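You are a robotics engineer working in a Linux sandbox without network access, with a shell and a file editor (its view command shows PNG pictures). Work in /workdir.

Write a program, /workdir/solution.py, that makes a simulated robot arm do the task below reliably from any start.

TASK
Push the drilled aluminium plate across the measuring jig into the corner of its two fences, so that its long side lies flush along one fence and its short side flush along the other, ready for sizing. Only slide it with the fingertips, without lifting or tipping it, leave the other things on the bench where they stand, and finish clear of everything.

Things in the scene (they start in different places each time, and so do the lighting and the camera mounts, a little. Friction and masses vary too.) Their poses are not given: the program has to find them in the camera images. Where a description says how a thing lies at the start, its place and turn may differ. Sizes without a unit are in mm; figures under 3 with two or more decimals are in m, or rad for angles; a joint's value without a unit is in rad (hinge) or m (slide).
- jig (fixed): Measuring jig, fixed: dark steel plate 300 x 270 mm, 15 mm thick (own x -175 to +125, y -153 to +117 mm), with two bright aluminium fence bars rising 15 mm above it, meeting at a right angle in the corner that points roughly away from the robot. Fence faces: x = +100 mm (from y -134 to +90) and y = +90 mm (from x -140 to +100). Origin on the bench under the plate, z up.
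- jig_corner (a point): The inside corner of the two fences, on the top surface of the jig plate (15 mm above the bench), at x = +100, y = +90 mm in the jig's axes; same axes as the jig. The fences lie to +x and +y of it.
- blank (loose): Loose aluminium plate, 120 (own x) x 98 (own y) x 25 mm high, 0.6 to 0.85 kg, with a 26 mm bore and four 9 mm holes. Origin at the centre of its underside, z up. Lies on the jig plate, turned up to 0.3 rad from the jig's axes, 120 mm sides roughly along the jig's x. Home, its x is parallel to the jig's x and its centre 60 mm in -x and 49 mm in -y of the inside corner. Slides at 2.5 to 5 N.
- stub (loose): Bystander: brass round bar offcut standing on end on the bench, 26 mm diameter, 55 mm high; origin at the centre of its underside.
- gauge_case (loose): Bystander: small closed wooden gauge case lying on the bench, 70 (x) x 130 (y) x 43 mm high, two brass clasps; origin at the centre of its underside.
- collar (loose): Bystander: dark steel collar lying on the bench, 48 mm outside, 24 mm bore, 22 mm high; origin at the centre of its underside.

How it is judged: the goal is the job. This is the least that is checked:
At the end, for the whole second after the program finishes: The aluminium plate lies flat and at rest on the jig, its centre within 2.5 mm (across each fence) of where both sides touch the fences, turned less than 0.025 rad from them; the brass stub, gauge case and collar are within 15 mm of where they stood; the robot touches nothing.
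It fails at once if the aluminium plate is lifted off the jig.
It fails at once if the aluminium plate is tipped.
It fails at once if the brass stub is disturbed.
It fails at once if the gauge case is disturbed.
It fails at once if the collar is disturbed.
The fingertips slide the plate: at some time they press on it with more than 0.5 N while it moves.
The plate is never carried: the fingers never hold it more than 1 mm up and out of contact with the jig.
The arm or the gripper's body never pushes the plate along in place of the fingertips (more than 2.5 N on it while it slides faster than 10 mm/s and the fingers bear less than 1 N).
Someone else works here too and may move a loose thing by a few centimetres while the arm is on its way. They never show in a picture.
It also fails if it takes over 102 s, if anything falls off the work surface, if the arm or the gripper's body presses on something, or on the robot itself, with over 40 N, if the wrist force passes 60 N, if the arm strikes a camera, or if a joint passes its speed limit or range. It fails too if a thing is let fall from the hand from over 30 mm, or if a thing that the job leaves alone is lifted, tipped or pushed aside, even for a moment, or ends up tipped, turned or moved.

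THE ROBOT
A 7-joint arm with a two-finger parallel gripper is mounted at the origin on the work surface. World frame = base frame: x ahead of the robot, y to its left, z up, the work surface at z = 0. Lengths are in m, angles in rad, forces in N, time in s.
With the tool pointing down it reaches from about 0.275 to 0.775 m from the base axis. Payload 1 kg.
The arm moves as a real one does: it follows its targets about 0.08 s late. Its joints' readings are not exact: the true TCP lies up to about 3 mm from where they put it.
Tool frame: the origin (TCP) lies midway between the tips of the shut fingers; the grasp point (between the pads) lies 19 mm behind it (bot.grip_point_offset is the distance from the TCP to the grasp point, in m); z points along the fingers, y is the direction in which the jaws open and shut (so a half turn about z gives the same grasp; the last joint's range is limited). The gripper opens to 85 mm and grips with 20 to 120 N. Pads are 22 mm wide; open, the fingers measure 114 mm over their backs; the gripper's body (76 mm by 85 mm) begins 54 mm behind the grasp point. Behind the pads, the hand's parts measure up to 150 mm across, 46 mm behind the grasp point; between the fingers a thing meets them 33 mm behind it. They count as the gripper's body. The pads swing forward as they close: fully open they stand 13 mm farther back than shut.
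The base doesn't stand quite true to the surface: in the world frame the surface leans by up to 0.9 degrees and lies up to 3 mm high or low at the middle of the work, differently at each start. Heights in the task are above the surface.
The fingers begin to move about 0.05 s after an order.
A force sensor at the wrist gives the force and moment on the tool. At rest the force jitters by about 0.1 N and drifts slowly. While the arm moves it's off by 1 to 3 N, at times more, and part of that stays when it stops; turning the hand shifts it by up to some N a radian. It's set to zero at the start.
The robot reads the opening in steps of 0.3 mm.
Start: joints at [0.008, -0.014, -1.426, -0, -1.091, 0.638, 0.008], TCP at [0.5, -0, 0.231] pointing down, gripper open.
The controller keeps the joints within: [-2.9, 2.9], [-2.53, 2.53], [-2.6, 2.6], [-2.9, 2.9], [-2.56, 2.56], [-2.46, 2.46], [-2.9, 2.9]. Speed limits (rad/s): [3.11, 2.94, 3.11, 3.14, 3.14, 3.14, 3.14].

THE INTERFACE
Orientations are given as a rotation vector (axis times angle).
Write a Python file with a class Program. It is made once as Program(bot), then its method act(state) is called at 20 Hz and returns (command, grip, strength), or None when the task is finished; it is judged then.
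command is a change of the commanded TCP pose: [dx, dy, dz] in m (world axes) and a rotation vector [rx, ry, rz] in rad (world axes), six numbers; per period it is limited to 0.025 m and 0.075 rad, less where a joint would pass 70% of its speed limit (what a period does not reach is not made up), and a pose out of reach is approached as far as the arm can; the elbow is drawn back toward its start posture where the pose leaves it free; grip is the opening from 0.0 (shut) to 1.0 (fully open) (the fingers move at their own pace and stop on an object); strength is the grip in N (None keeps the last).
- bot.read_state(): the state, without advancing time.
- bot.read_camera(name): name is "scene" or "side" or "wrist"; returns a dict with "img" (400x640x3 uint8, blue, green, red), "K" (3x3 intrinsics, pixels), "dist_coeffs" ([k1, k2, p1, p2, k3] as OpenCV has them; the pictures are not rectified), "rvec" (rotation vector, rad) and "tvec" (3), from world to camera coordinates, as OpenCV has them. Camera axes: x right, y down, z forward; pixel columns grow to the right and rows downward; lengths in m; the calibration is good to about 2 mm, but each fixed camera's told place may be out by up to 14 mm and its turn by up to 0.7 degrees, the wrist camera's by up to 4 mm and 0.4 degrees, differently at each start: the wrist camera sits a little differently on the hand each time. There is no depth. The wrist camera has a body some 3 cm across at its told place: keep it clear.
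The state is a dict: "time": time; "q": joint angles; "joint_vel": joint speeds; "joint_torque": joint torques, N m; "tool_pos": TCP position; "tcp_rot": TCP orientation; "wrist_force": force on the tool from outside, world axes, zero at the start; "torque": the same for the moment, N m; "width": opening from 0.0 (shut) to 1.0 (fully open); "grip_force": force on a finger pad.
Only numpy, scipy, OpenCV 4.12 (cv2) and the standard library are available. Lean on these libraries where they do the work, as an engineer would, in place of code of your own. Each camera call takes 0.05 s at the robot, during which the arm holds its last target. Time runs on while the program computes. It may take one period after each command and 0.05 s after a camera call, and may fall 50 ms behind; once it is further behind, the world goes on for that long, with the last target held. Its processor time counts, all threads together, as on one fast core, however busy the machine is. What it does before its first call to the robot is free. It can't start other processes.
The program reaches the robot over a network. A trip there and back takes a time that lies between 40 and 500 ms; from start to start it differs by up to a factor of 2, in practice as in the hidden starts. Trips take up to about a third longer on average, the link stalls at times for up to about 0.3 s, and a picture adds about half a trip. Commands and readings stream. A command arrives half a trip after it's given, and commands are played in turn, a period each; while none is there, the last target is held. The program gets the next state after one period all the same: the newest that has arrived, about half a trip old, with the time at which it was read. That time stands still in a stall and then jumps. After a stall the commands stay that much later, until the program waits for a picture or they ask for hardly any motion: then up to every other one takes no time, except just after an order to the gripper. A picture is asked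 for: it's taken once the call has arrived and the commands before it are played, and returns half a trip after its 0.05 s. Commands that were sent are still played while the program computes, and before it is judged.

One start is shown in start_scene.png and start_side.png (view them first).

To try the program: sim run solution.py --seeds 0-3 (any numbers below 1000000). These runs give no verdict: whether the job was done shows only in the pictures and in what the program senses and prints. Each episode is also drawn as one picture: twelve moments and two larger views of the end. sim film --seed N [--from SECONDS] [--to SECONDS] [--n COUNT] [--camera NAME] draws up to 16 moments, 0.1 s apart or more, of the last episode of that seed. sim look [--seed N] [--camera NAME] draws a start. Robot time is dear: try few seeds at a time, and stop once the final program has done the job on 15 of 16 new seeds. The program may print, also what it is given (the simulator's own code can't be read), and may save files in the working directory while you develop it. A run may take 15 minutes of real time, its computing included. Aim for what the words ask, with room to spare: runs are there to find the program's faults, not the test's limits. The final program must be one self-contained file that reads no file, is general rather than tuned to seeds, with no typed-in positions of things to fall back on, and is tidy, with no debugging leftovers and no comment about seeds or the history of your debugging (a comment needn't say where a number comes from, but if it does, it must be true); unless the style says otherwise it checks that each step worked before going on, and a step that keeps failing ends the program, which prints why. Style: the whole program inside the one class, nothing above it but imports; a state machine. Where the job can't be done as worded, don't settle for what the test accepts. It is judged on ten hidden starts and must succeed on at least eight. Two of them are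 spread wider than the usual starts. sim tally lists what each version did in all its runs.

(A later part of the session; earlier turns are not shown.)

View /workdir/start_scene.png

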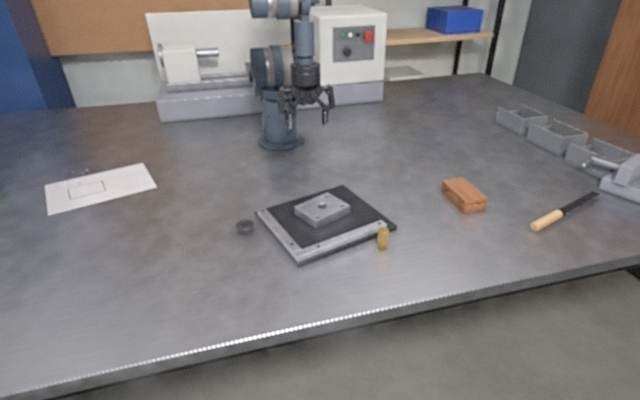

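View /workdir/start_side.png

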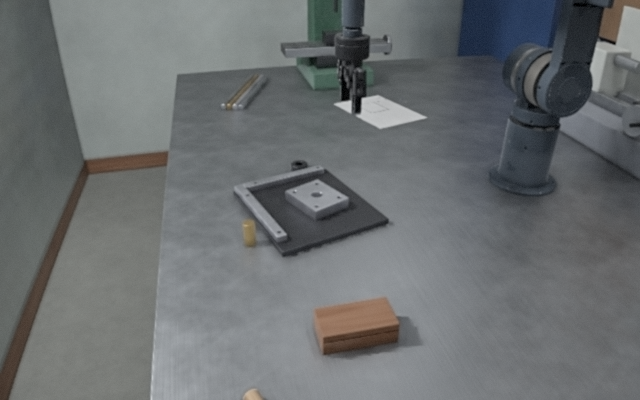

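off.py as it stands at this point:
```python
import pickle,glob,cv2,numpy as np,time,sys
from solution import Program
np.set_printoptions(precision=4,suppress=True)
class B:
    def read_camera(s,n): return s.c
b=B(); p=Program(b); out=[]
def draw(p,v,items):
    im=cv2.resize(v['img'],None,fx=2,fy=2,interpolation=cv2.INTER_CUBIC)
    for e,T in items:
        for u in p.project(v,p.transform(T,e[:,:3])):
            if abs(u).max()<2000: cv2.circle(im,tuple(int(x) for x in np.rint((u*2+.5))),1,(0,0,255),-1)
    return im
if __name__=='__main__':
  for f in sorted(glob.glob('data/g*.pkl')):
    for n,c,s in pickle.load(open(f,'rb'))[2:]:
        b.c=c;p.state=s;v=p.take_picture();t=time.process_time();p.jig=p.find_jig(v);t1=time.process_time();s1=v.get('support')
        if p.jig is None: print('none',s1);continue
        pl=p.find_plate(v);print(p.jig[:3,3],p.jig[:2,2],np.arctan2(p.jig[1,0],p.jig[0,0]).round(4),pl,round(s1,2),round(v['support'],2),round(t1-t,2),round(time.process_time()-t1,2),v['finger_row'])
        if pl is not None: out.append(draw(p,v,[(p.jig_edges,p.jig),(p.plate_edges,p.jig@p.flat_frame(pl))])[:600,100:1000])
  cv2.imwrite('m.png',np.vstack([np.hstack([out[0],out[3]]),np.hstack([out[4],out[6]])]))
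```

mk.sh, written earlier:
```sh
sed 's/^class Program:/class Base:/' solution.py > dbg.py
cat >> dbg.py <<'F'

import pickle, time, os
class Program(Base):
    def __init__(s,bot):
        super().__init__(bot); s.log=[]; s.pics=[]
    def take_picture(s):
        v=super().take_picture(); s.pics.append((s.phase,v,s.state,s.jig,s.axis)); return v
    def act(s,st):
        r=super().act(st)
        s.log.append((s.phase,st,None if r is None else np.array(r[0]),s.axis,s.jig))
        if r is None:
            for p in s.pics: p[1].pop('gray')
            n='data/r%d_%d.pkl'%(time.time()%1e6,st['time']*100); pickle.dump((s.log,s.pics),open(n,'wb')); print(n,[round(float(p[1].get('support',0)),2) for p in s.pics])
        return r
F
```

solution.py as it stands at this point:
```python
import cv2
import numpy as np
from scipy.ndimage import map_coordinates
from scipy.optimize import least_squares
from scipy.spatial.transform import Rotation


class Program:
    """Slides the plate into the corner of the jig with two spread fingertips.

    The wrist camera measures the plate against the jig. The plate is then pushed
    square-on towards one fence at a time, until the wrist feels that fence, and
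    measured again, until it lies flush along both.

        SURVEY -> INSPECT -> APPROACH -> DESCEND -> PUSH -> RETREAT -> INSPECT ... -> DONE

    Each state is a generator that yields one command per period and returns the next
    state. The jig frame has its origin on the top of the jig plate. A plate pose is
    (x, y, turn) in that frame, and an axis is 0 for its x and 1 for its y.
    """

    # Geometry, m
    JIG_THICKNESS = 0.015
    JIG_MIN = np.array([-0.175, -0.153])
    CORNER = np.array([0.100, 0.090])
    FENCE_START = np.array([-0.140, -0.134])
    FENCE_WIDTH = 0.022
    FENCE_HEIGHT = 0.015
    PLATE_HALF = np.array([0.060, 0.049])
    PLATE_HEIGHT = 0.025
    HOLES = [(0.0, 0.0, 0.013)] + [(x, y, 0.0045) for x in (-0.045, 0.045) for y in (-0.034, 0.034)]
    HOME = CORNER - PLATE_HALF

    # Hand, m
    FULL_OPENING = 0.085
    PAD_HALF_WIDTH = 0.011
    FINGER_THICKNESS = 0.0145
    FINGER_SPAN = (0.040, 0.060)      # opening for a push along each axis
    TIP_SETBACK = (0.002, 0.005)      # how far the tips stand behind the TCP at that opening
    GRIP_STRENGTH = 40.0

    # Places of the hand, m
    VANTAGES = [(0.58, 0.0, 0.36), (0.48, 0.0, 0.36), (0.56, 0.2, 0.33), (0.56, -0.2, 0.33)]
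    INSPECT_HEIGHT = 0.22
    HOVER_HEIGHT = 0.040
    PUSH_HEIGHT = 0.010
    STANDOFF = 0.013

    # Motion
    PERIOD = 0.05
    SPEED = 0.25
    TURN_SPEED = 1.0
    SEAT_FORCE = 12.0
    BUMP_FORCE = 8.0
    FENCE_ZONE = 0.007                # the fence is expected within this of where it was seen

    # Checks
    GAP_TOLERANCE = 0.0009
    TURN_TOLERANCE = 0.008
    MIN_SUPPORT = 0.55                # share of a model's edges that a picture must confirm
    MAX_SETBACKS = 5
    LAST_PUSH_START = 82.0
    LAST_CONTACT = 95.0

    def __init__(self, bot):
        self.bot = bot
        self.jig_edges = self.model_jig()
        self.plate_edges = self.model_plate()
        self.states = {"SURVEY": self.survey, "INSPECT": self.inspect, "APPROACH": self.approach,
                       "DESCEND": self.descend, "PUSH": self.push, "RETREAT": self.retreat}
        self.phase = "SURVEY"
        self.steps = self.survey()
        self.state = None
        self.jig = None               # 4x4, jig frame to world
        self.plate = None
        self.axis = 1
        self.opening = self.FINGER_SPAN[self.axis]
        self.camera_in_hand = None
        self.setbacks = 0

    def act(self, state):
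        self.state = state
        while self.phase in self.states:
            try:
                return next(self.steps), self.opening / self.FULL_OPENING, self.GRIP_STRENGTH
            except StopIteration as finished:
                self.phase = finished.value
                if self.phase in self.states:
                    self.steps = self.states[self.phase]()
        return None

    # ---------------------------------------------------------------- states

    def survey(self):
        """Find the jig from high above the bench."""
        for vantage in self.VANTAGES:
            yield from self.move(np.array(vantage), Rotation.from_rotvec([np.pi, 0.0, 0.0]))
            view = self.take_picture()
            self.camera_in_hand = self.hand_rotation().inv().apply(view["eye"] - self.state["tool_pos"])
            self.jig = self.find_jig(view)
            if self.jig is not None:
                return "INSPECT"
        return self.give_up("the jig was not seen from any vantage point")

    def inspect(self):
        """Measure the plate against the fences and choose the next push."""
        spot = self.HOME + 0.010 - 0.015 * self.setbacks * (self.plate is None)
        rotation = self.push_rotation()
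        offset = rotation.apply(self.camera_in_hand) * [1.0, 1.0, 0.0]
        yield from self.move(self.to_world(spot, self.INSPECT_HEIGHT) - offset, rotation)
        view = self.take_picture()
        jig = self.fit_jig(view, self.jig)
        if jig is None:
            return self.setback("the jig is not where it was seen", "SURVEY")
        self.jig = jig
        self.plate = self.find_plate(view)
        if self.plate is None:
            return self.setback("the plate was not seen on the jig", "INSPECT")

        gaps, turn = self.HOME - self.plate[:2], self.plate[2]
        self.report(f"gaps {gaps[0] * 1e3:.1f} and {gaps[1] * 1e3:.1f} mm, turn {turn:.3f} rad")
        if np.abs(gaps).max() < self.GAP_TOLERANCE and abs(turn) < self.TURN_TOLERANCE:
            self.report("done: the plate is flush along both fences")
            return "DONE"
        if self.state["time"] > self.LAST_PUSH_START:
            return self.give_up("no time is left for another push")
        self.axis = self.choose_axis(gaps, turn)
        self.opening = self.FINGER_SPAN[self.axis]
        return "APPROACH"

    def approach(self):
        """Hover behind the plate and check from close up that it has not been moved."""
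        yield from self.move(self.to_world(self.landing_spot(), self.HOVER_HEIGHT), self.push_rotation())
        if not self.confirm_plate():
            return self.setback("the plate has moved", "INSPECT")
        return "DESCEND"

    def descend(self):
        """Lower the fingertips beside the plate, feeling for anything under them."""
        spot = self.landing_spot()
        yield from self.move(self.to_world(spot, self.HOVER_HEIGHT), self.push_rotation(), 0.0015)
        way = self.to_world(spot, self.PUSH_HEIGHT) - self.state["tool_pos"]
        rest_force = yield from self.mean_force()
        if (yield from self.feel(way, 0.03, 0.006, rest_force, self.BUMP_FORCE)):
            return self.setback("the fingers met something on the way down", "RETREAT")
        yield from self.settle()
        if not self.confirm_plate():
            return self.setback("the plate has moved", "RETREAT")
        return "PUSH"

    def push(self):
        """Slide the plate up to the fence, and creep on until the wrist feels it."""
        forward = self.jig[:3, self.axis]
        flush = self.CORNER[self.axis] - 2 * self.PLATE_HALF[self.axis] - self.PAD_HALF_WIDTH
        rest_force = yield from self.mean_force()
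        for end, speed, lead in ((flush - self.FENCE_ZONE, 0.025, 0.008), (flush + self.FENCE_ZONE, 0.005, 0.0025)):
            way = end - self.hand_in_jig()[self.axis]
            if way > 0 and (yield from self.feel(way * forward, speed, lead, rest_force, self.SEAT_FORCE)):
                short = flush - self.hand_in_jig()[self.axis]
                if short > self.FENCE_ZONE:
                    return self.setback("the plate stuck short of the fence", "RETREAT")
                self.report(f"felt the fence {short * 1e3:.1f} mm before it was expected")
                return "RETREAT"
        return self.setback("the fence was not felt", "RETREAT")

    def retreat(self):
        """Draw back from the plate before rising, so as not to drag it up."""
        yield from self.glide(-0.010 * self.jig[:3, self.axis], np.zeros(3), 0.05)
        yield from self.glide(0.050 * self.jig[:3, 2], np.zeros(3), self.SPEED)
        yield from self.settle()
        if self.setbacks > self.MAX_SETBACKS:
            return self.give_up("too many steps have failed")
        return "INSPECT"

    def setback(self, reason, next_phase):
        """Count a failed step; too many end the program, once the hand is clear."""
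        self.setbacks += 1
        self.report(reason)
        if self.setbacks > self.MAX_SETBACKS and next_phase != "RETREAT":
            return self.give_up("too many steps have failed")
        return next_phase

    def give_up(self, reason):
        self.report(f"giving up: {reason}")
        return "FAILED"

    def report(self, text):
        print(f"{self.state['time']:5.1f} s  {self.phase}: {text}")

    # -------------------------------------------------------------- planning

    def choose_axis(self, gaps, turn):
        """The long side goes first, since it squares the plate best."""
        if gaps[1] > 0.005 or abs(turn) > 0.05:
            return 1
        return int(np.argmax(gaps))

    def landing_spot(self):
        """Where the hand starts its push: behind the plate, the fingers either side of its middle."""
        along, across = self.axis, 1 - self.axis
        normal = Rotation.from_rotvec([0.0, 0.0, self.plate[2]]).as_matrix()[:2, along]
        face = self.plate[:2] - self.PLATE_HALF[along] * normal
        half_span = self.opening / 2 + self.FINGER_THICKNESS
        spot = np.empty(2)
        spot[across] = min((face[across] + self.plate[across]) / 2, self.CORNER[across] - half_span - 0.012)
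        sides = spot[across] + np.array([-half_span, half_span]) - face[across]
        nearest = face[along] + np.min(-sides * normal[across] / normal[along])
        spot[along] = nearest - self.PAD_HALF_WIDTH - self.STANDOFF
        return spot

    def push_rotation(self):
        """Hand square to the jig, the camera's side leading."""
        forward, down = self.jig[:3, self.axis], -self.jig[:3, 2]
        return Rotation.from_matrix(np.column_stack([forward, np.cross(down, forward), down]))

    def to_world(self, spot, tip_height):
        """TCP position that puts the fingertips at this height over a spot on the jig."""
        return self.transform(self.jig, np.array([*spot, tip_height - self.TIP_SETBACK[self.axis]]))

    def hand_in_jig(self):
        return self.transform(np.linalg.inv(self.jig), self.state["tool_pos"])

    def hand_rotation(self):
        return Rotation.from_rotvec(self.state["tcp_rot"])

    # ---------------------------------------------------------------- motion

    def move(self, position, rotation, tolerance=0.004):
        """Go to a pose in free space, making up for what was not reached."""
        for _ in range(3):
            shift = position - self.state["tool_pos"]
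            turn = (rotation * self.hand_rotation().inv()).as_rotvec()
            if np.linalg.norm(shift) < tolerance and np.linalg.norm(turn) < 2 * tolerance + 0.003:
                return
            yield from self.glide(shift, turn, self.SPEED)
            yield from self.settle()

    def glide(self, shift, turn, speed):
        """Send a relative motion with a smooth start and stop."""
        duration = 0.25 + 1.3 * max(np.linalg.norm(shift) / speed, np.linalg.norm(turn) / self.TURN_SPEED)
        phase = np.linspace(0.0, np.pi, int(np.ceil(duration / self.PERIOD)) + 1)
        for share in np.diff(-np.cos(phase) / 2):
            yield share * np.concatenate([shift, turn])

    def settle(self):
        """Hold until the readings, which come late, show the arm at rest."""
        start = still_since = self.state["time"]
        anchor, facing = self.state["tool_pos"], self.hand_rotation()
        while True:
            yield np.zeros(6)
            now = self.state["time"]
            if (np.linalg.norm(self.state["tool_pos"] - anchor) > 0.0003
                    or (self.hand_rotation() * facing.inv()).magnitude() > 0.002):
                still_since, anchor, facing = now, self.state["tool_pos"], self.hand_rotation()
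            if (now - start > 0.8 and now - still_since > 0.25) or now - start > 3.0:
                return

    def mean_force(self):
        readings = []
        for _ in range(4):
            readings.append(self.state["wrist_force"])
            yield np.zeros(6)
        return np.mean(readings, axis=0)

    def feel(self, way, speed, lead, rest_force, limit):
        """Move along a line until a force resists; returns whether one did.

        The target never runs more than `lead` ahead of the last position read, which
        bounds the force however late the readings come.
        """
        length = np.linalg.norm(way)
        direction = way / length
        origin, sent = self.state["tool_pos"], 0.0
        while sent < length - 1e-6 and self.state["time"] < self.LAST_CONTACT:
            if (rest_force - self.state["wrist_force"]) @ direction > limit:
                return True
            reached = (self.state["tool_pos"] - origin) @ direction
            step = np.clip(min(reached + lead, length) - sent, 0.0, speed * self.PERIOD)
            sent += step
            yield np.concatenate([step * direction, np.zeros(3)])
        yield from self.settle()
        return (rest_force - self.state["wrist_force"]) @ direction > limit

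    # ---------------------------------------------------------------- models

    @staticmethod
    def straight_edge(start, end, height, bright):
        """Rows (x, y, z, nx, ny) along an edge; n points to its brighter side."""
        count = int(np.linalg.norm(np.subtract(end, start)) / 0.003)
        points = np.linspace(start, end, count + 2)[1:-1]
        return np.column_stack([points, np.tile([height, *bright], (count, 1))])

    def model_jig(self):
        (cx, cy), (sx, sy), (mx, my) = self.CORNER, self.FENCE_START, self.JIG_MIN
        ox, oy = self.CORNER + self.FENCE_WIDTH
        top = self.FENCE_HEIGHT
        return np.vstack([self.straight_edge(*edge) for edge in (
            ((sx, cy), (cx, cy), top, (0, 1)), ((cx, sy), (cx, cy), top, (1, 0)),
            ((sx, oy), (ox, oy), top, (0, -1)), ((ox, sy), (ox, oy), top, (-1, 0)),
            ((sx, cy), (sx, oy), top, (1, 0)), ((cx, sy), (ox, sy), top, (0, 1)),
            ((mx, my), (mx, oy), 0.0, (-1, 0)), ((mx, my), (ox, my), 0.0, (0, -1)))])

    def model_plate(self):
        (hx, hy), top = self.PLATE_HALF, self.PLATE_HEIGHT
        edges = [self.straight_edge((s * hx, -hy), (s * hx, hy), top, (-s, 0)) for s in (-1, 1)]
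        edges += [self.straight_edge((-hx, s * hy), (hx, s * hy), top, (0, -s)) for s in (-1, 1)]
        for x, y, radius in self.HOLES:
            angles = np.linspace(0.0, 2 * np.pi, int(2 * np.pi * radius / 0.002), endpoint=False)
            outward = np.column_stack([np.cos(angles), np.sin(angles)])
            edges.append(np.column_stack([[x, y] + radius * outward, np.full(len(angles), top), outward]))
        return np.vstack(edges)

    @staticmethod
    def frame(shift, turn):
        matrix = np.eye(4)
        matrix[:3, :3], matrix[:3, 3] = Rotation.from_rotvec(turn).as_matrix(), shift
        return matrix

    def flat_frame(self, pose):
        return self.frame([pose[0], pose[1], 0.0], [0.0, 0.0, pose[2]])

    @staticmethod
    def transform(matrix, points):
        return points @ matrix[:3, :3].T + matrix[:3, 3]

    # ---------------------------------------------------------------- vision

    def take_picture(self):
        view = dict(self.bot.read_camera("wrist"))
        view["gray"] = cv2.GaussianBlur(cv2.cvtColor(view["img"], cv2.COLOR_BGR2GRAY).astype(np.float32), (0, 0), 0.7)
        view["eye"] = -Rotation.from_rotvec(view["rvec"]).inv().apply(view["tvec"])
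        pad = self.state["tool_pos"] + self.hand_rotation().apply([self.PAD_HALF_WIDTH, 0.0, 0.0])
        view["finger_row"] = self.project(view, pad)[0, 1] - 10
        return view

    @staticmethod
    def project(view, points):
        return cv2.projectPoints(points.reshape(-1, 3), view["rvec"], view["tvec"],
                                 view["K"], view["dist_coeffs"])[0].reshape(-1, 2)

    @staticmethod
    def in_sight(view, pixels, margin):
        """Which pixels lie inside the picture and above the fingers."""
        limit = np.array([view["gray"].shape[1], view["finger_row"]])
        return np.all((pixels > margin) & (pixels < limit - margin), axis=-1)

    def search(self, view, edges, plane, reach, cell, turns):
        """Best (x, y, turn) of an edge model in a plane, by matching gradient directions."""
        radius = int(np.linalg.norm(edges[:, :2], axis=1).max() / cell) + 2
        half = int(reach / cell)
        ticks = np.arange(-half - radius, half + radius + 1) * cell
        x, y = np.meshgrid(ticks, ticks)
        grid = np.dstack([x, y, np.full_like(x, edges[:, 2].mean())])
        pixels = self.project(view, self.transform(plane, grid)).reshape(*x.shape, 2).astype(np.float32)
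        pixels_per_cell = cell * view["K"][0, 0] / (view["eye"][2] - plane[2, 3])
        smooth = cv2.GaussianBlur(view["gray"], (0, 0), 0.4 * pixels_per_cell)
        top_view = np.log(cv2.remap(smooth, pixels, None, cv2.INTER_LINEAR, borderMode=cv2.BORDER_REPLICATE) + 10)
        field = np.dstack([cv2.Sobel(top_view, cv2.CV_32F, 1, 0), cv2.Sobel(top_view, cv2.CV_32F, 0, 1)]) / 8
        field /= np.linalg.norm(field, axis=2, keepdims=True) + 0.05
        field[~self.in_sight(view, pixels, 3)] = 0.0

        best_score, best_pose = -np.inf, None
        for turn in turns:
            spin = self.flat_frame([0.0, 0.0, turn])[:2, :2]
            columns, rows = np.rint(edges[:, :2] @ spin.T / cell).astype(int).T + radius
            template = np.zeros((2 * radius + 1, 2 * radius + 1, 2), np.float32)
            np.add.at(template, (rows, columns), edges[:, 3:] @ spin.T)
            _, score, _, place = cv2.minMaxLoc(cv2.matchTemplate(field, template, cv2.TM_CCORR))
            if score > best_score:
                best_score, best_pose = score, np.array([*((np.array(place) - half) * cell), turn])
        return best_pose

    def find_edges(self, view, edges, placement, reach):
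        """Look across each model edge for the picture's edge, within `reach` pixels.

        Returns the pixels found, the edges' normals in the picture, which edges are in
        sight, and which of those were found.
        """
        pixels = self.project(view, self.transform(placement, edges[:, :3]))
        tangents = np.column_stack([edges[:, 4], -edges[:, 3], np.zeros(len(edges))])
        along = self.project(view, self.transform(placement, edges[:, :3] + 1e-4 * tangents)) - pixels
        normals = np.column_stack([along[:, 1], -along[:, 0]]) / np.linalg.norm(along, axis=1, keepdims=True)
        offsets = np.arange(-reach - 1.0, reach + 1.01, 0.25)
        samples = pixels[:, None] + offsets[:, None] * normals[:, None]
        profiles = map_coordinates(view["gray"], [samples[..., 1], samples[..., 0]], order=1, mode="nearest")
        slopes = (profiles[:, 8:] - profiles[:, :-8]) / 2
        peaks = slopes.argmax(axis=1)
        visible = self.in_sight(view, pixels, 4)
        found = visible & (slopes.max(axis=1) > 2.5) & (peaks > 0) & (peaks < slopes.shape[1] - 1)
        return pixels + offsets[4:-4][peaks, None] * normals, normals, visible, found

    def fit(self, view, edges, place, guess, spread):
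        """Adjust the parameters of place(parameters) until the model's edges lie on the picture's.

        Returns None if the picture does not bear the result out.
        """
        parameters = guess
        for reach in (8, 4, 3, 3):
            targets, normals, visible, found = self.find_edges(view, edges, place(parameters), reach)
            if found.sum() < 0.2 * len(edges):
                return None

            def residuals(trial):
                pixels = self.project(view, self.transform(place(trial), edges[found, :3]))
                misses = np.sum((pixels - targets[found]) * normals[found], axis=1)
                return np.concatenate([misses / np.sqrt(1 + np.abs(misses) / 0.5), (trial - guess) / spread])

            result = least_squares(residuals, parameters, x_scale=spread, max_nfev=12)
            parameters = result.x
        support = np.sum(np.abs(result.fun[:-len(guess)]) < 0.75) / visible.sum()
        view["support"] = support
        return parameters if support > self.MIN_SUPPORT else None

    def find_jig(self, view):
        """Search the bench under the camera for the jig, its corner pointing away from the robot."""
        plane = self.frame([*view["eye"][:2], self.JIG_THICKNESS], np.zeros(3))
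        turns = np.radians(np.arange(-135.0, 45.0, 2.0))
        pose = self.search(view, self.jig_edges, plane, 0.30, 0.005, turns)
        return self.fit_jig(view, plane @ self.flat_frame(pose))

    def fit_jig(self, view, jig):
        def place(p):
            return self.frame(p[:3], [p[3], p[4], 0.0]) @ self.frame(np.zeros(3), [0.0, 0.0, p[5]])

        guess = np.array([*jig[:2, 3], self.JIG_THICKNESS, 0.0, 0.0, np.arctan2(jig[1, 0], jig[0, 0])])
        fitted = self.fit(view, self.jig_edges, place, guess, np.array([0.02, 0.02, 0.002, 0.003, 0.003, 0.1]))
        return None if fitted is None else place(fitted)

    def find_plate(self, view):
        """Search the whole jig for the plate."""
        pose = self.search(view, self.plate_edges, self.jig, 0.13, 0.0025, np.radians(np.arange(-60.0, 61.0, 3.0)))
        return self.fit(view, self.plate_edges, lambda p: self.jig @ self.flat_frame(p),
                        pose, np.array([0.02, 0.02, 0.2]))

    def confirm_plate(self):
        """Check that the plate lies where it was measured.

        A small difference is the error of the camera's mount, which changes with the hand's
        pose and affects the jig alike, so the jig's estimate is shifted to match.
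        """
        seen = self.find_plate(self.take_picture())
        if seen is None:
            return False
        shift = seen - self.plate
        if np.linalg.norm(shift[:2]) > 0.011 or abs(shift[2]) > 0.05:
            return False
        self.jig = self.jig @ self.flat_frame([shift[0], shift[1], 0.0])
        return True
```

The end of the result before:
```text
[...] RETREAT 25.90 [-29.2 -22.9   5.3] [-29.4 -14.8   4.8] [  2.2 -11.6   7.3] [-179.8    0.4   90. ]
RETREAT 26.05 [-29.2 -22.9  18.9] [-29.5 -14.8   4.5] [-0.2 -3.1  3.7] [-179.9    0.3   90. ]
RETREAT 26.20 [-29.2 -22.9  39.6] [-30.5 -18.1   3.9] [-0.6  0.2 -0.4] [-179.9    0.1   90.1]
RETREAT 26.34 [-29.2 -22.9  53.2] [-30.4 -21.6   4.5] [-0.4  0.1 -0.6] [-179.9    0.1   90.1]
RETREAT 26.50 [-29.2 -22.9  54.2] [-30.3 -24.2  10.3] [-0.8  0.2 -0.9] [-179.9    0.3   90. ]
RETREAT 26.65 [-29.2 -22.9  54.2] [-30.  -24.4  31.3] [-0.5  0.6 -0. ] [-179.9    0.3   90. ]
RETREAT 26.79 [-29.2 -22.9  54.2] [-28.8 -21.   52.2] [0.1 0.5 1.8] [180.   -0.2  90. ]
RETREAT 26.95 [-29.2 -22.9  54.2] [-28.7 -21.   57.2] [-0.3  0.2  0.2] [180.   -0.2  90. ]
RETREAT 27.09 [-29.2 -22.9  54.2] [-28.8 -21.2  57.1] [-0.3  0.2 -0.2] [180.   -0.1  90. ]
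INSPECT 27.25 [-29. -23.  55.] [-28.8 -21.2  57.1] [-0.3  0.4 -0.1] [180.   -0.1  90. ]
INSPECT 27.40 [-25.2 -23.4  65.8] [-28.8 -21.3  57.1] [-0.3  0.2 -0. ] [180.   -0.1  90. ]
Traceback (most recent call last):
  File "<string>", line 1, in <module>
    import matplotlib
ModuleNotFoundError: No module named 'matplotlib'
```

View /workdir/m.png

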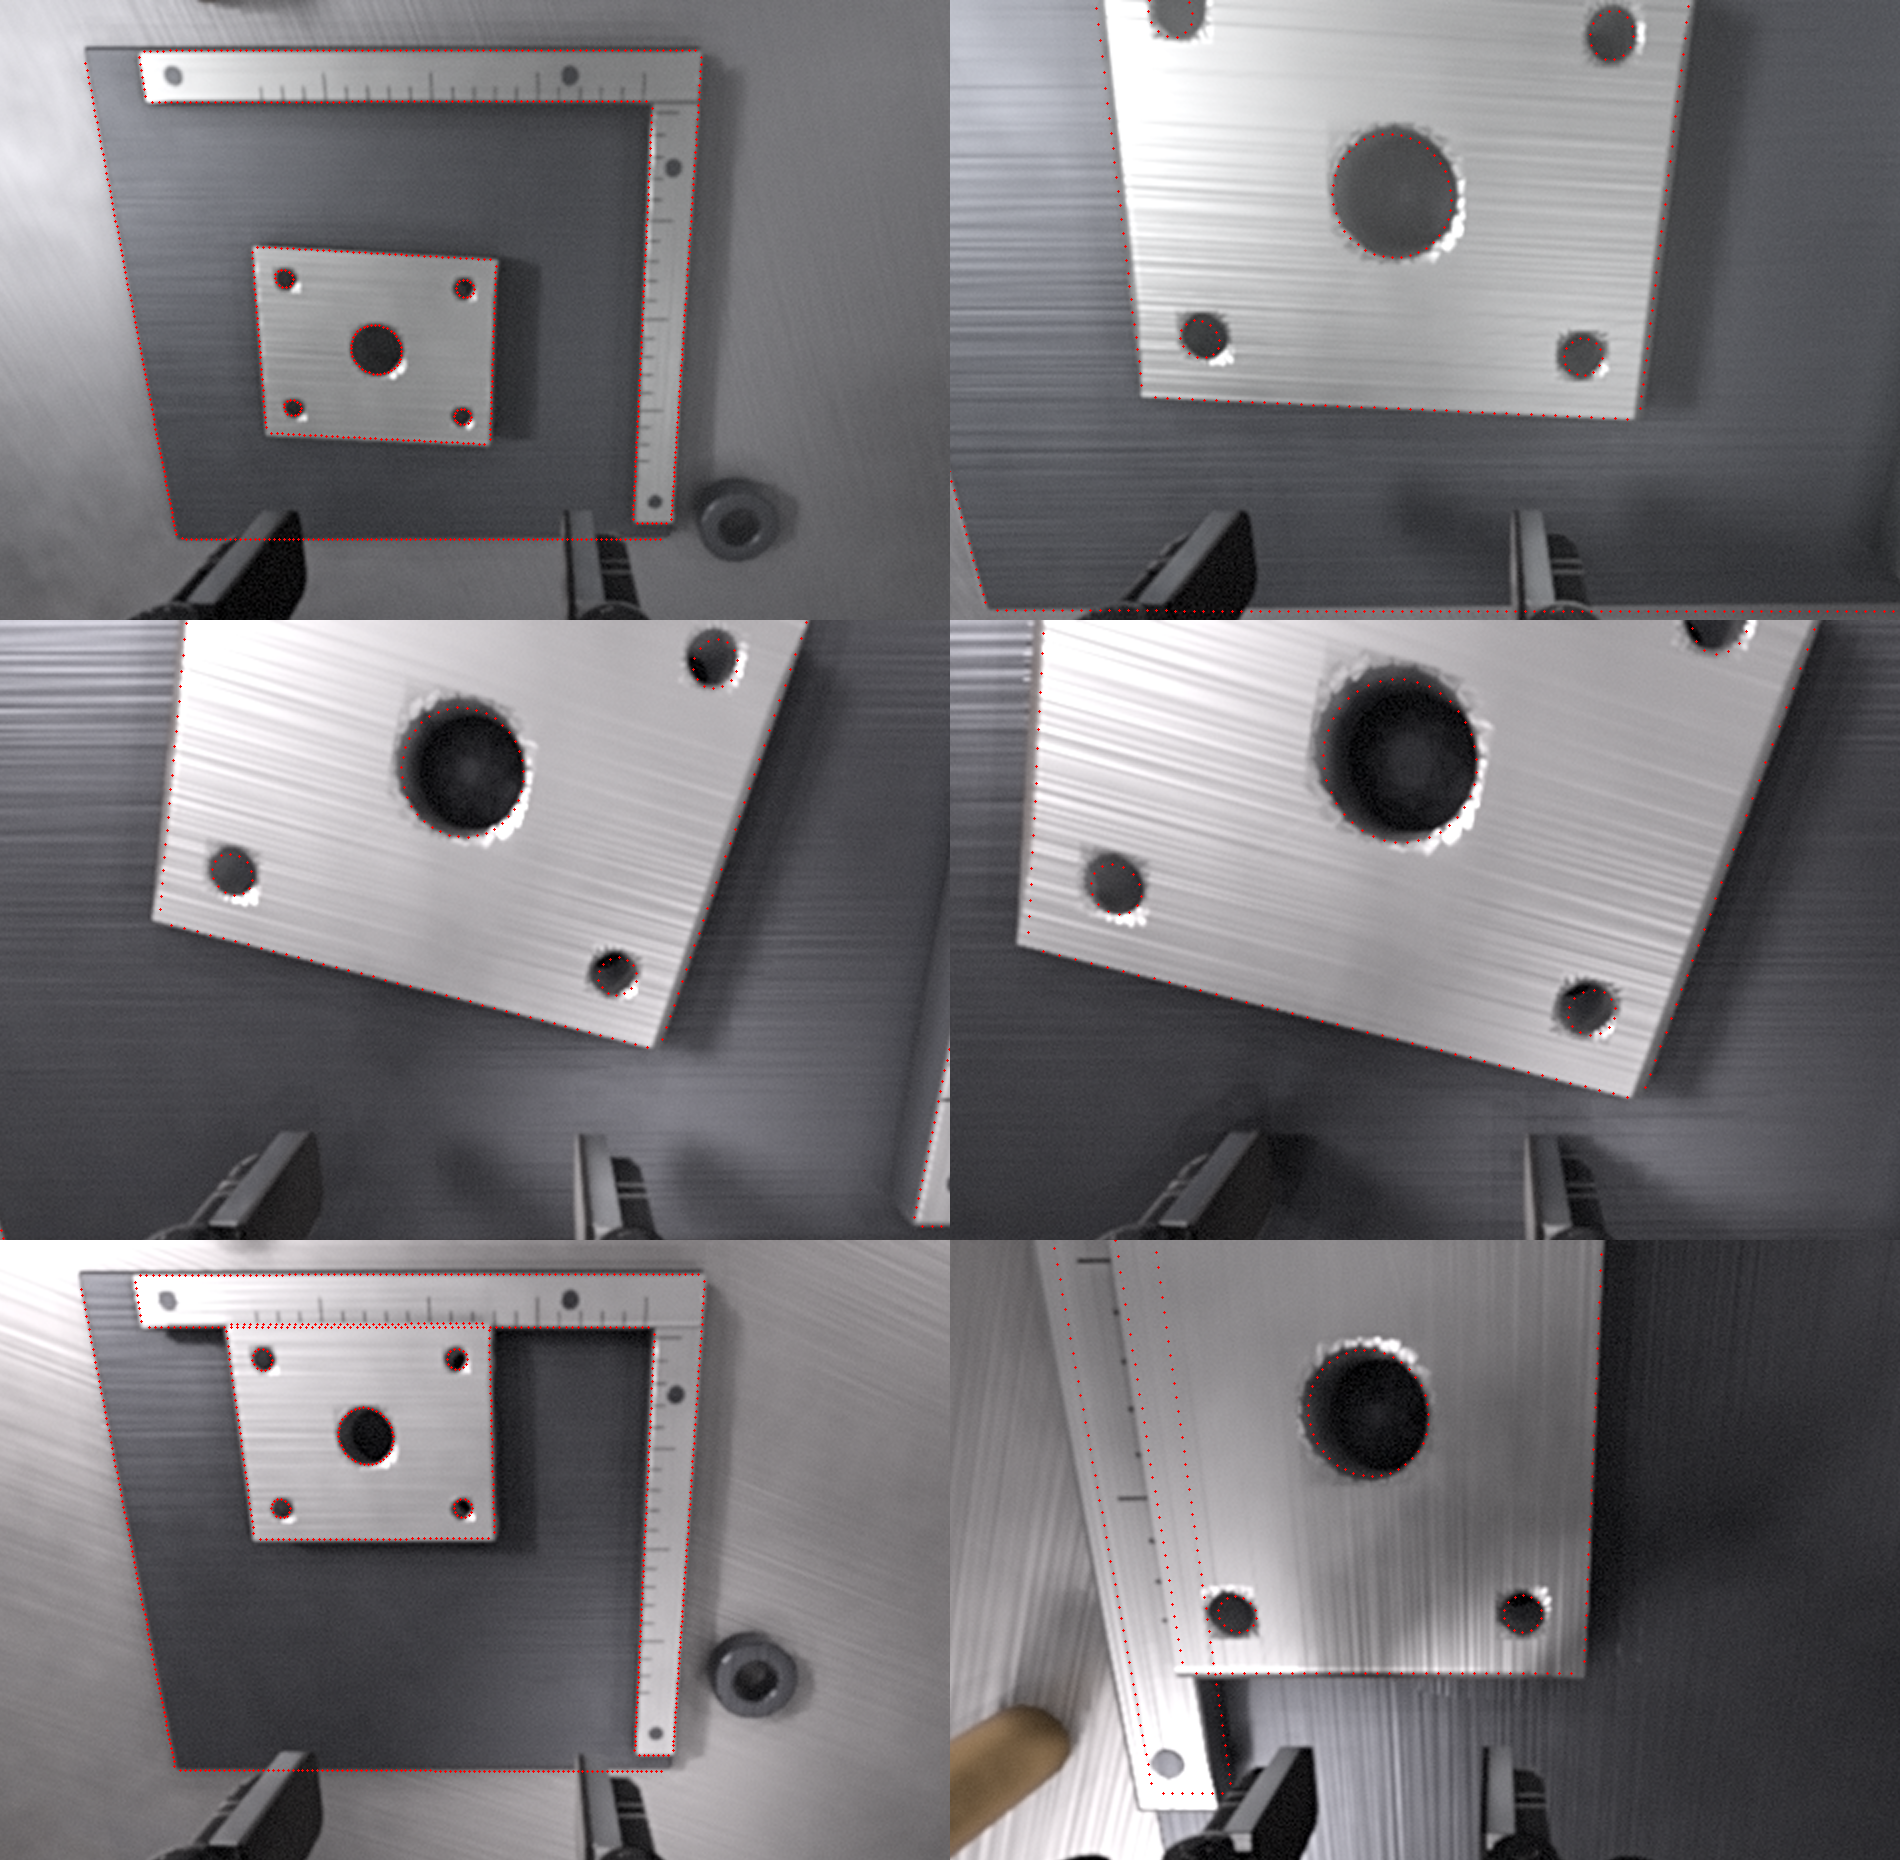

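```bash
cd /workdir; python3 - <<'E'
s=open('solution.py').read()
def rep(a,b):
    global s
    assert s.count(a)==1,a
    s=s.replace(a,b)
a=s.index("    def find_edges("); b=s.index("    def find_jig(")
s=s[:a]+'''    def find_edges(self, view, edges, placement, reach):
        """Look across each model edge for the picture's edge, within `reach` mm.

        Returns the pixels found, the edges' normals in the picture (mm per pixel), which
        edges are in sight, and which of those were found.
        """
        pixels = self.project(view, self.transform(placement, edges[:, :3]))
        tangents = np.column_stack([edges[:, 4], -edges[:, 3], np.zeros(len(edges))])
        along = self.project(view, self.transform(placement, edges[:, :3] + 0.001 * tangents)) - pixels
        across = np.column_stack([along[:, 1], -along[:, 0]])
        offsets = np.arange(-reach - 1.0, reach + 1.01, 0.25)
        samples = pixels[:, None] + offsets[:, None] * across[:, None]
        profiles = map_coordinates(view["gray"], [samples[..., 1], samples[..., 0]], order=1, mode="nearest")
        rises = profiles[:, 8:] - profiles[:, :-8]
        peaks = rises.argmax(axis=1)
        visible = self.in_sight(view, pixels, 4)
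        found = visible & (rises.max(axis=1) > self.MIN_CONTRAST) & (peaks > 0) & (peaks < rises.shape[1] - 1)
        normals = across / np.sum(across ** 2, axis=1, keepdims=True)
        return pixels + offsets[4:-4][peaks, None] * across, normals, visible, found

    def fit(self, view, edges, place, guess, spread):
        """Adjust the parameters of place(parameters) until the model's edges lie on the picture's.

        `spread` says how far each may stray from the guess. Returns None if the picture does
        not bear the result out.
        """
        def misses(trial):
            pixels = self.project(view, self.transform(place(trial), edges[found, :3]))
            return np.sum((pixels - targets[found]) * normals[found], axis=1)

        def residuals(trial):
            miss = misses(trial)
            return np.concatenate([miss / np.sqrt(1 + 2 * np.abs(miss)), (trial - guess) / spread])

        parameters = guess
        for reach in (10, 5, 3, 3):
            targets, normals, visible, found = self.find_edges(view, edges, place(parameters), reach)
            if found.sum() < 0.2 * len(edges):
                return None
            parameters = least_squares(residuals, parameters, x_scale=spread, max_nfev=12).x
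        support = np.sum(np.abs(misses(parameters)) < 1.5) / visible.sum()
        view["support"] = support
        return parameters if support > self.MIN_SUPPORT else None

'''+s[b:]
rep('''        return self.fit(view, self.plate_edges, lambda p: self.jig @ self.flat_frame(p),
                        pose, np.array([0.02, 0.02, 0.2]))
''','''        fitted = self.fit(view, self.plate_edges, lambda p: self.jig @ self.frame([p[0], p[1], p[3]], [0.0, 0.0, p[2]]),
                          np.append(pose, 0.0), np.array([0.02, 0.02, 0.2, 0.001]))
        view["dz"] = None if fitted is None else fitted[3]
        return None if fitted is None else fitted[:3]
''')
rep("    MIN_SUPPORT =","    MIN_CONTRAST = 6.0                # grey levels across an edge\n    MIN_SUPPORT =")
rep("LAST_PUSH_START = 82.0","LAST_PUSH_START = 78.0")
rep("LAST_CONTACT = 95.0","LAST_CONTACT = 91.0")
rep("SEAT_FORCE = 12.0","SEAT_FORCE = 10.0")
rep('''        spot = self.HOME + 0.010 - 0.015 * self.setbacks * (self.plate is None)
        rotation''','''        rotation''')
rep("self.to_world(spot, self.INSPECT_HEIGHT) - offset","self.to_world(self.HOME + 0.010, self.inspect_height) - offset")
rep('''        if self.plate is None:
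''','''        if self.plate is None:
            self.inspect_height = min(self.inspect_height + 0.05, self.INSPECT_HEIGHTS[1])
''')
rep("    INSPECT_HEIGHT = 0.22","    INSPECT_HEIGHTS = (0.22, 0.32)")
rep("        self.setbacks = 0\n","        self.inspect_height = self.INSPECT_HEIGHTS[0]\n        self.setbacks = 0\n")
rep("((flush - self.FENCE_ZONE, 0.025, 0.008), (flush + self.FENCE_ZONE, 0.005, 0.0025))","((flush - self.FENCE_ZONE, 0.018, 0.006), (flush + 2 * self.FENCE_ZONE, 0.004, 0.0035))")
rep("self.feel(way, 0.03, 0.006,","self.feel(way, 0.02, 0.005,")
rep('''        origin, sent = self.state["tool_pos"], 0.0
''','''        origin, sent, last_progress = self.state["tool_pos"], 0.0, self.state["time"]
''')
rep('''            sent += step
''','''            if step > 0.1 * speed * self.PERIOD:
                last_progress = self.state["time"]
            elif self.state["time"] - last_progress > 1.5:
                return True
            sent += step
''')
rep('''            return self.give_up("too many steps have failed")
        return "INSPECT"''','''            return self.give_up("too many steps have failed")
        self.axis = 1 - self.axis
        return "INSPECT"''')
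rep("> 0.011 or","> 0.012 or")
open('solution.py','w').write(s)
E
cat > all.py <<'E'
import sys
from off import *
rng=np.random.default_rng(0)
for f in sys.argv[1:]:
    log,pics=pickle.load(open(f,'rb')); print(f)
    for ph,v,st,jig,ax in pics:
        b.c=v;p.state=st;v=p.take_picture(); p.MIN_SUPPORT=0; v['support']=0
        p.jig=p.find_jig(v) if ph=='SURVEY' else p.fit_jig(v,jig) if ph=='INSPECT' else jig
        sj=v['support']; pl=p.find_plate(v); sp=v['support']; neg=[]
        for k in range(6):
            a=rng.uniform(0,7); g=pl+[.03*np.cos(a),.03*np.sin(a),rng.uniform(-.5,.5)]; v['support']=0
            r=p.fit(v,p.plate_edges,lambda q:p.jig@p.flat_frame(q),g,np.array([.02,.02,.2]))
            if r is not None and np.linalg.norm((r-pl)[:2])>.005: neg.append(v['support'])
        print('%-9s'%ph,p.jig[:3,3],p.jig[:2,2],'%.4f'%np.arctan2(p.jig[1,0],p.jig[0,0]),pl,'dz %.1f sup %.2f %.2f neg %.2f'%(v.get('dz',0)*1e3,sj,sp,max(neg+[0])))
E
python3 all.py data/r*.pkl
```

```text
data/r219093_4323.pkl
SURVEY    [0.5701 0.0817 0.0154] [0.0024 0.0007] -0.3453 [-0.0375 -0.0281 -0.0569] dz 1.4 sup 1.00 0.98 neg 0.00
INSPECT   [0.569  0.0779 0.0156] [0.0022 0.0016] -0.3444 [-0.0374 -0.0285 -0.055 ] dz 0.5 sup 1.00 0.96 neg 0.30
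APPROACH  [0.569  0.0779 0.0156] [0.002  0.0014] -0.3446 [-0.0377 -0.0283 -0.051 ] dz -1.2 sup 0.00 0.86 neg 0.47
INSPECT   [0.5689 0.0777 0.0157] [0.0023 0.0018] -0.3444 [-0.0374 -0.0283 -0.0547] dz 0.4 sup 1.00 0.98 neg 0.33
APPROACH  [0.5689 0.0777 0.0156] [0.002  0.0014] -0.3443 [-0.0377 -0.0281 -0.0517] dz -1.3 sup 0.00 0.83 neg 0.29
INSPECT   [0.5689 0.0778 0.0156] [0.0025 0.002 ] -0.3442 [-0.0375 -0.0284 -0.0544] dz 0.4 sup 1.00 0.96 neg 0.00
APPROACH  [0.5689 0.0778 0.0155] [0.0022 0.0017] -0.3443 [-0.0376 -0.0282 -0.0514] dz -1.2 sup 0.00 0.87 neg 0.33
INSPECT   [0.5689 0.0778 0.0156] [0.0023 0.0019] -0.3442 [-0.0374 -0.0283 -0.0547] dz 0.4 sup 1.00 0.97 neg 0.00
APPROACH  [0.5689 0.0778 0.0156] [0.0022 0.0016] -0.3443 [-0.0376 -0.0281 -0.0502] dz -1.2 sup 0.00 0.85 neg 0.44
INSPECT   [0.569  0.0778 0.0156] [0.0022 0.0014] -0.3447 [-0.0374 -0.0284 -0.0539] dz 0.4 sup 1.00 0.97 neg 0.00
APPROACH  [0.5689 0.0779 0.0156] [0.0018 0.0011] -0.3449 [-0.0376 -0.0283 -0.0502] dz -1.3 sup 0.00 0.85 neg 0.34
INSPECT   [0.569  0.0779 0.0156] [0.0022 0.0015] -0.3443 [-0.0375 -0.0284 -0.0547] dz 0.4 sup 1.00 0.98 neg 0.00
APPROACH  [0.5689 0.0779 0.0156] [0.0019 0.0014] -0.3446 [-0.0377 -0.0282 -0.0507] dz -1.2 sup 0.00 0.88 neg 0.32
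data/r219110_7140.pkl
SURVEY    [0.5853 0.0086 0.0124] [-0.0025 -0.0001] -1.2062 [-0.0218 -0.0133 -0.2653] dz 1.8 sup 1.00 0.98 neg 0.35
INSPECT   [0.5859 0.0082 0.0122] [-0.0031 -0.0008] -1.2058 [-0.0219 -0.0133 -0.2685] dz 1.4 sup 1.00 0.98 neg 0.28
APPROACH  [0.5858 0.0082 0.0123] [-0.0029 -0.0003] -1.2061 [-0.0229 -0.0134 -0.2644] dz 0.4 sup 0.00 0.93 neg 0.53
DESCEND   [0.5854 0.0084 0.0123] [-0.0029 -0.0003] -1.2061 [-0.0228 -0.013  -0.2658] dz 0.3 sup 0.00 0.88 neg 0.39
INSPECT   [0.5859 0.0082 0.0122] [-0.0031 -0.0007] -1.2048 [-0.0362  0.041   0.0001] dz 1.4 sup 0.89 0.99 neg 0.26
APPROACH  [0.5858 0.0082 0.0124] [-0.0029 -0.0006] -1.2054 [-0.0397  0.0445  0.0008] dz 2.0 sup 0.00 0.96 neg 0.45
INSPECT   [0.5866 0.0122 0.0121] [-0.0011 -0.0001] -1.2054 [-0.0368  0.0408  0.0014] dz 1.2 sup 0.89 0.96 neg 0.25
APPROACH  [0.5866 0.0122 0.0122] [-0.001  -0.0002] -1.2053 [-0.0362  0.0423  0.0003] dz 2.2 sup 0.00 0.97 neg 0.17
INSPECT   [0.5865 0.0123 0.0122] [-0.0011 -0.0005] -1.2053 [-0.0367  0.0408  0.0022] dz 1.2 sup 0.89 0.95 neg 0.43
APPROACH  [0.5866 0.0123 0.0123] [-0.0012 -0.0008] -1.2051 [-0.0362  0.0424  0.0011] dz 2.1 sup 0.00 0.99 neg 0.44
INSPECT   [0.5866 0.0122 0.0122] [-0.0011 -0.0008] -1.2057 [-0.0365  0.0408  0.0033] dz 1.5 sup 0.89 0.96 neg 0.35
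APPROACH  [0.5866 0.0122 0.0122] [-0.001  -0.0011] -1.2060 [-0.0363  0.0423  0.0012] dz 2.2 sup 0.00 0.99 neg 0.46
INSPECT   [0.5866 0.0122 0.0121] [-0.0013 -0.0002] -1.2056 [-0.0366  0.0408  0.0019] dz 1.6 sup 0.89 0.95 neg 0.36
APPROACH  [0.5866 0.0122 0.0122] [-0.0012 -0.0004] -1.2057 [-0.0363  0.0423  0.0012] dz 2.2 sup 0.00 0.99 neg 0.00
INSPECT   [0.5866 0.0121 0.0121] [-0.0013 -0.0003] -1.2056 [-0.0366  0.0408  0.0031] dz 1.4 sup 0.89 0.95 neg 0.24
APPROACH  [0.5866 0.0122 0.0122] [-0.0012 -0.0005] -1.2056 [-0.0363  0.0423  0.0005] dz 2.2 sup 0.00 0.99 neg 0.31
```

```bash
cd /workdir; sed -i 's/MIN_SUPPORT = 0.55 /MIN_SUPPORT = 0.62 /' solution.py; mkdir -p old; mv data/r* old; sh mk.sh; sim run dbg.py --seeds 1-4
```

```text
seed 1: ran (57.7 s, 0.97 s of it while the program computed)
  peaks (forces smoothed over 0.04 s; joint_speed as a share of its limit): {'wrist_N': 20.12, 'joint_speed': 0.36}
  printed:
      7.6 s  INSPECT: gaps 77.5 and 69.5 mm, turn -0.055 rad
     25.8 s  PUSH: felt the fence -3.4 mm before it was expected
     31.2 s  INSPECT: gaps 81.3 and -0.5 mm, turn -0.005 rad
     50.3 s  PUSH: felt the fence -1.3 mm before it was expected
     55.6 s  INSPECT: gaps -0.2 and -0.5 mm, turn 0.003 rad
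     55.6 s  INSPECT: done: the plate is flush along both fences
    data/r219229_5562.pkl [1.0, 0.95, 0.86, 0.82, 0.96, 0.96, 0.93, 0.96]
seed 2: ran (63.88 s, 0.91 s of it while the program computed)
  peaks (forces smoothed over 0.04 s; joint_speed as a share of its limit): {'wrist_N': 18.62, 'joint_speed': 0.35}
  printed:
      6.7 s  INSPECT: gaps 61.9 and 54.2 mm, turn -0.268 rad
     27.4 s  PUSH: felt the fence -3.9 mm before it was expected
     32.9 s  INSPECT: gaps 76.8 and 0.1 mm, turn 0.001 rad
     56.0 s  PUSH: felt the fence -2.3 mm before it was expected
     61.7 s  INSPECT: gaps 0.2 and 0.4 mm, turn -0.000 rad
     61.7 s  INSPECT: done: the plate is flush along both fences
    data/r219232_6171.pkl [1.0, 0.98, 0.91, 0.89, 0.96, 0.99, 0.98, 1.0]
seed 3: ran (90.13 s, 1.26 s of it while the program computed)
  peaks (forces smoothed over 0.04 s; joint_speed as a share of its limit): {'wrist_N': 18.44, 'joint_speed': 0.37}
  printed:
      7.6 s  INSPECT: gaps 89.9 and 70.0 mm, turn -0.207 rad
     28.3 s  PUSH: felt the fence 0.3 mm before it was expected
     34.0 s  INSPECT: gaps 102.2 and 1.3 mm, turn 0.007 rad
     58.8 s  PUSH: felt the fence 1.6 mm before it was expected
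     66.1 s  INSPECT: gaps 0.3 and 1.7 mm, turn -0.004 rad
     81.4 s  PUSH: felt the fence 0.9 mm before it was expected
     87.9 s  INSPECT: gaps 0.5 and 0.9 mm, turn 0.001 rad
     87.9 s  INSPECT: giving up: no time is left for another push
    data/r219247_8785.pkl [0.99, 0.93, 0.89, 0.92, 0.98, 0.92, 0.87, 0.99, 0.9, 0.86, 0.97]
seed 4: ran (54.41 s, 0.99 s of it while the program computed)
  peaks (forces smoothed over 0.04 s; joint_speed as a share of its limit): {'wrist_N': 16.94, 'joint_speed': 0.35}
  printed:
      6.3 s  INSPECT: gaps 62.1 and 72.2 mm, turn -0.197 rad
     23.2 s  PUSH: felt the fence -0.0 mm before it was expected
     30.2 s  INSPECT: gaps 72.6 and -0.2 mm, turn -0.001 rad
     46.7 s  PUSH: felt the fence 0.7 mm before it was expected
     52.4 s  INSPECT: gaps 0.3 and -0.2 mm, turn -0.002 rad
     52.4 s  INSPECT: done: the plate is flush along both fences
    data/r219227_5242.pkl [1.0, 0.93, 0.91, 0.94, 0.95, 0.94, 0.9, 0.97]
seed 1 drawn, picture: /workdir/pics/film_9_1.png
seed 2 drawn, picture: /workdir/pics/film_9_2.png
seed 3 drawn, picture: /workdir/pics/film_9_3.png
seed 4 drawn, picture: /workdir/pics/film_9_4.png
4 run
```

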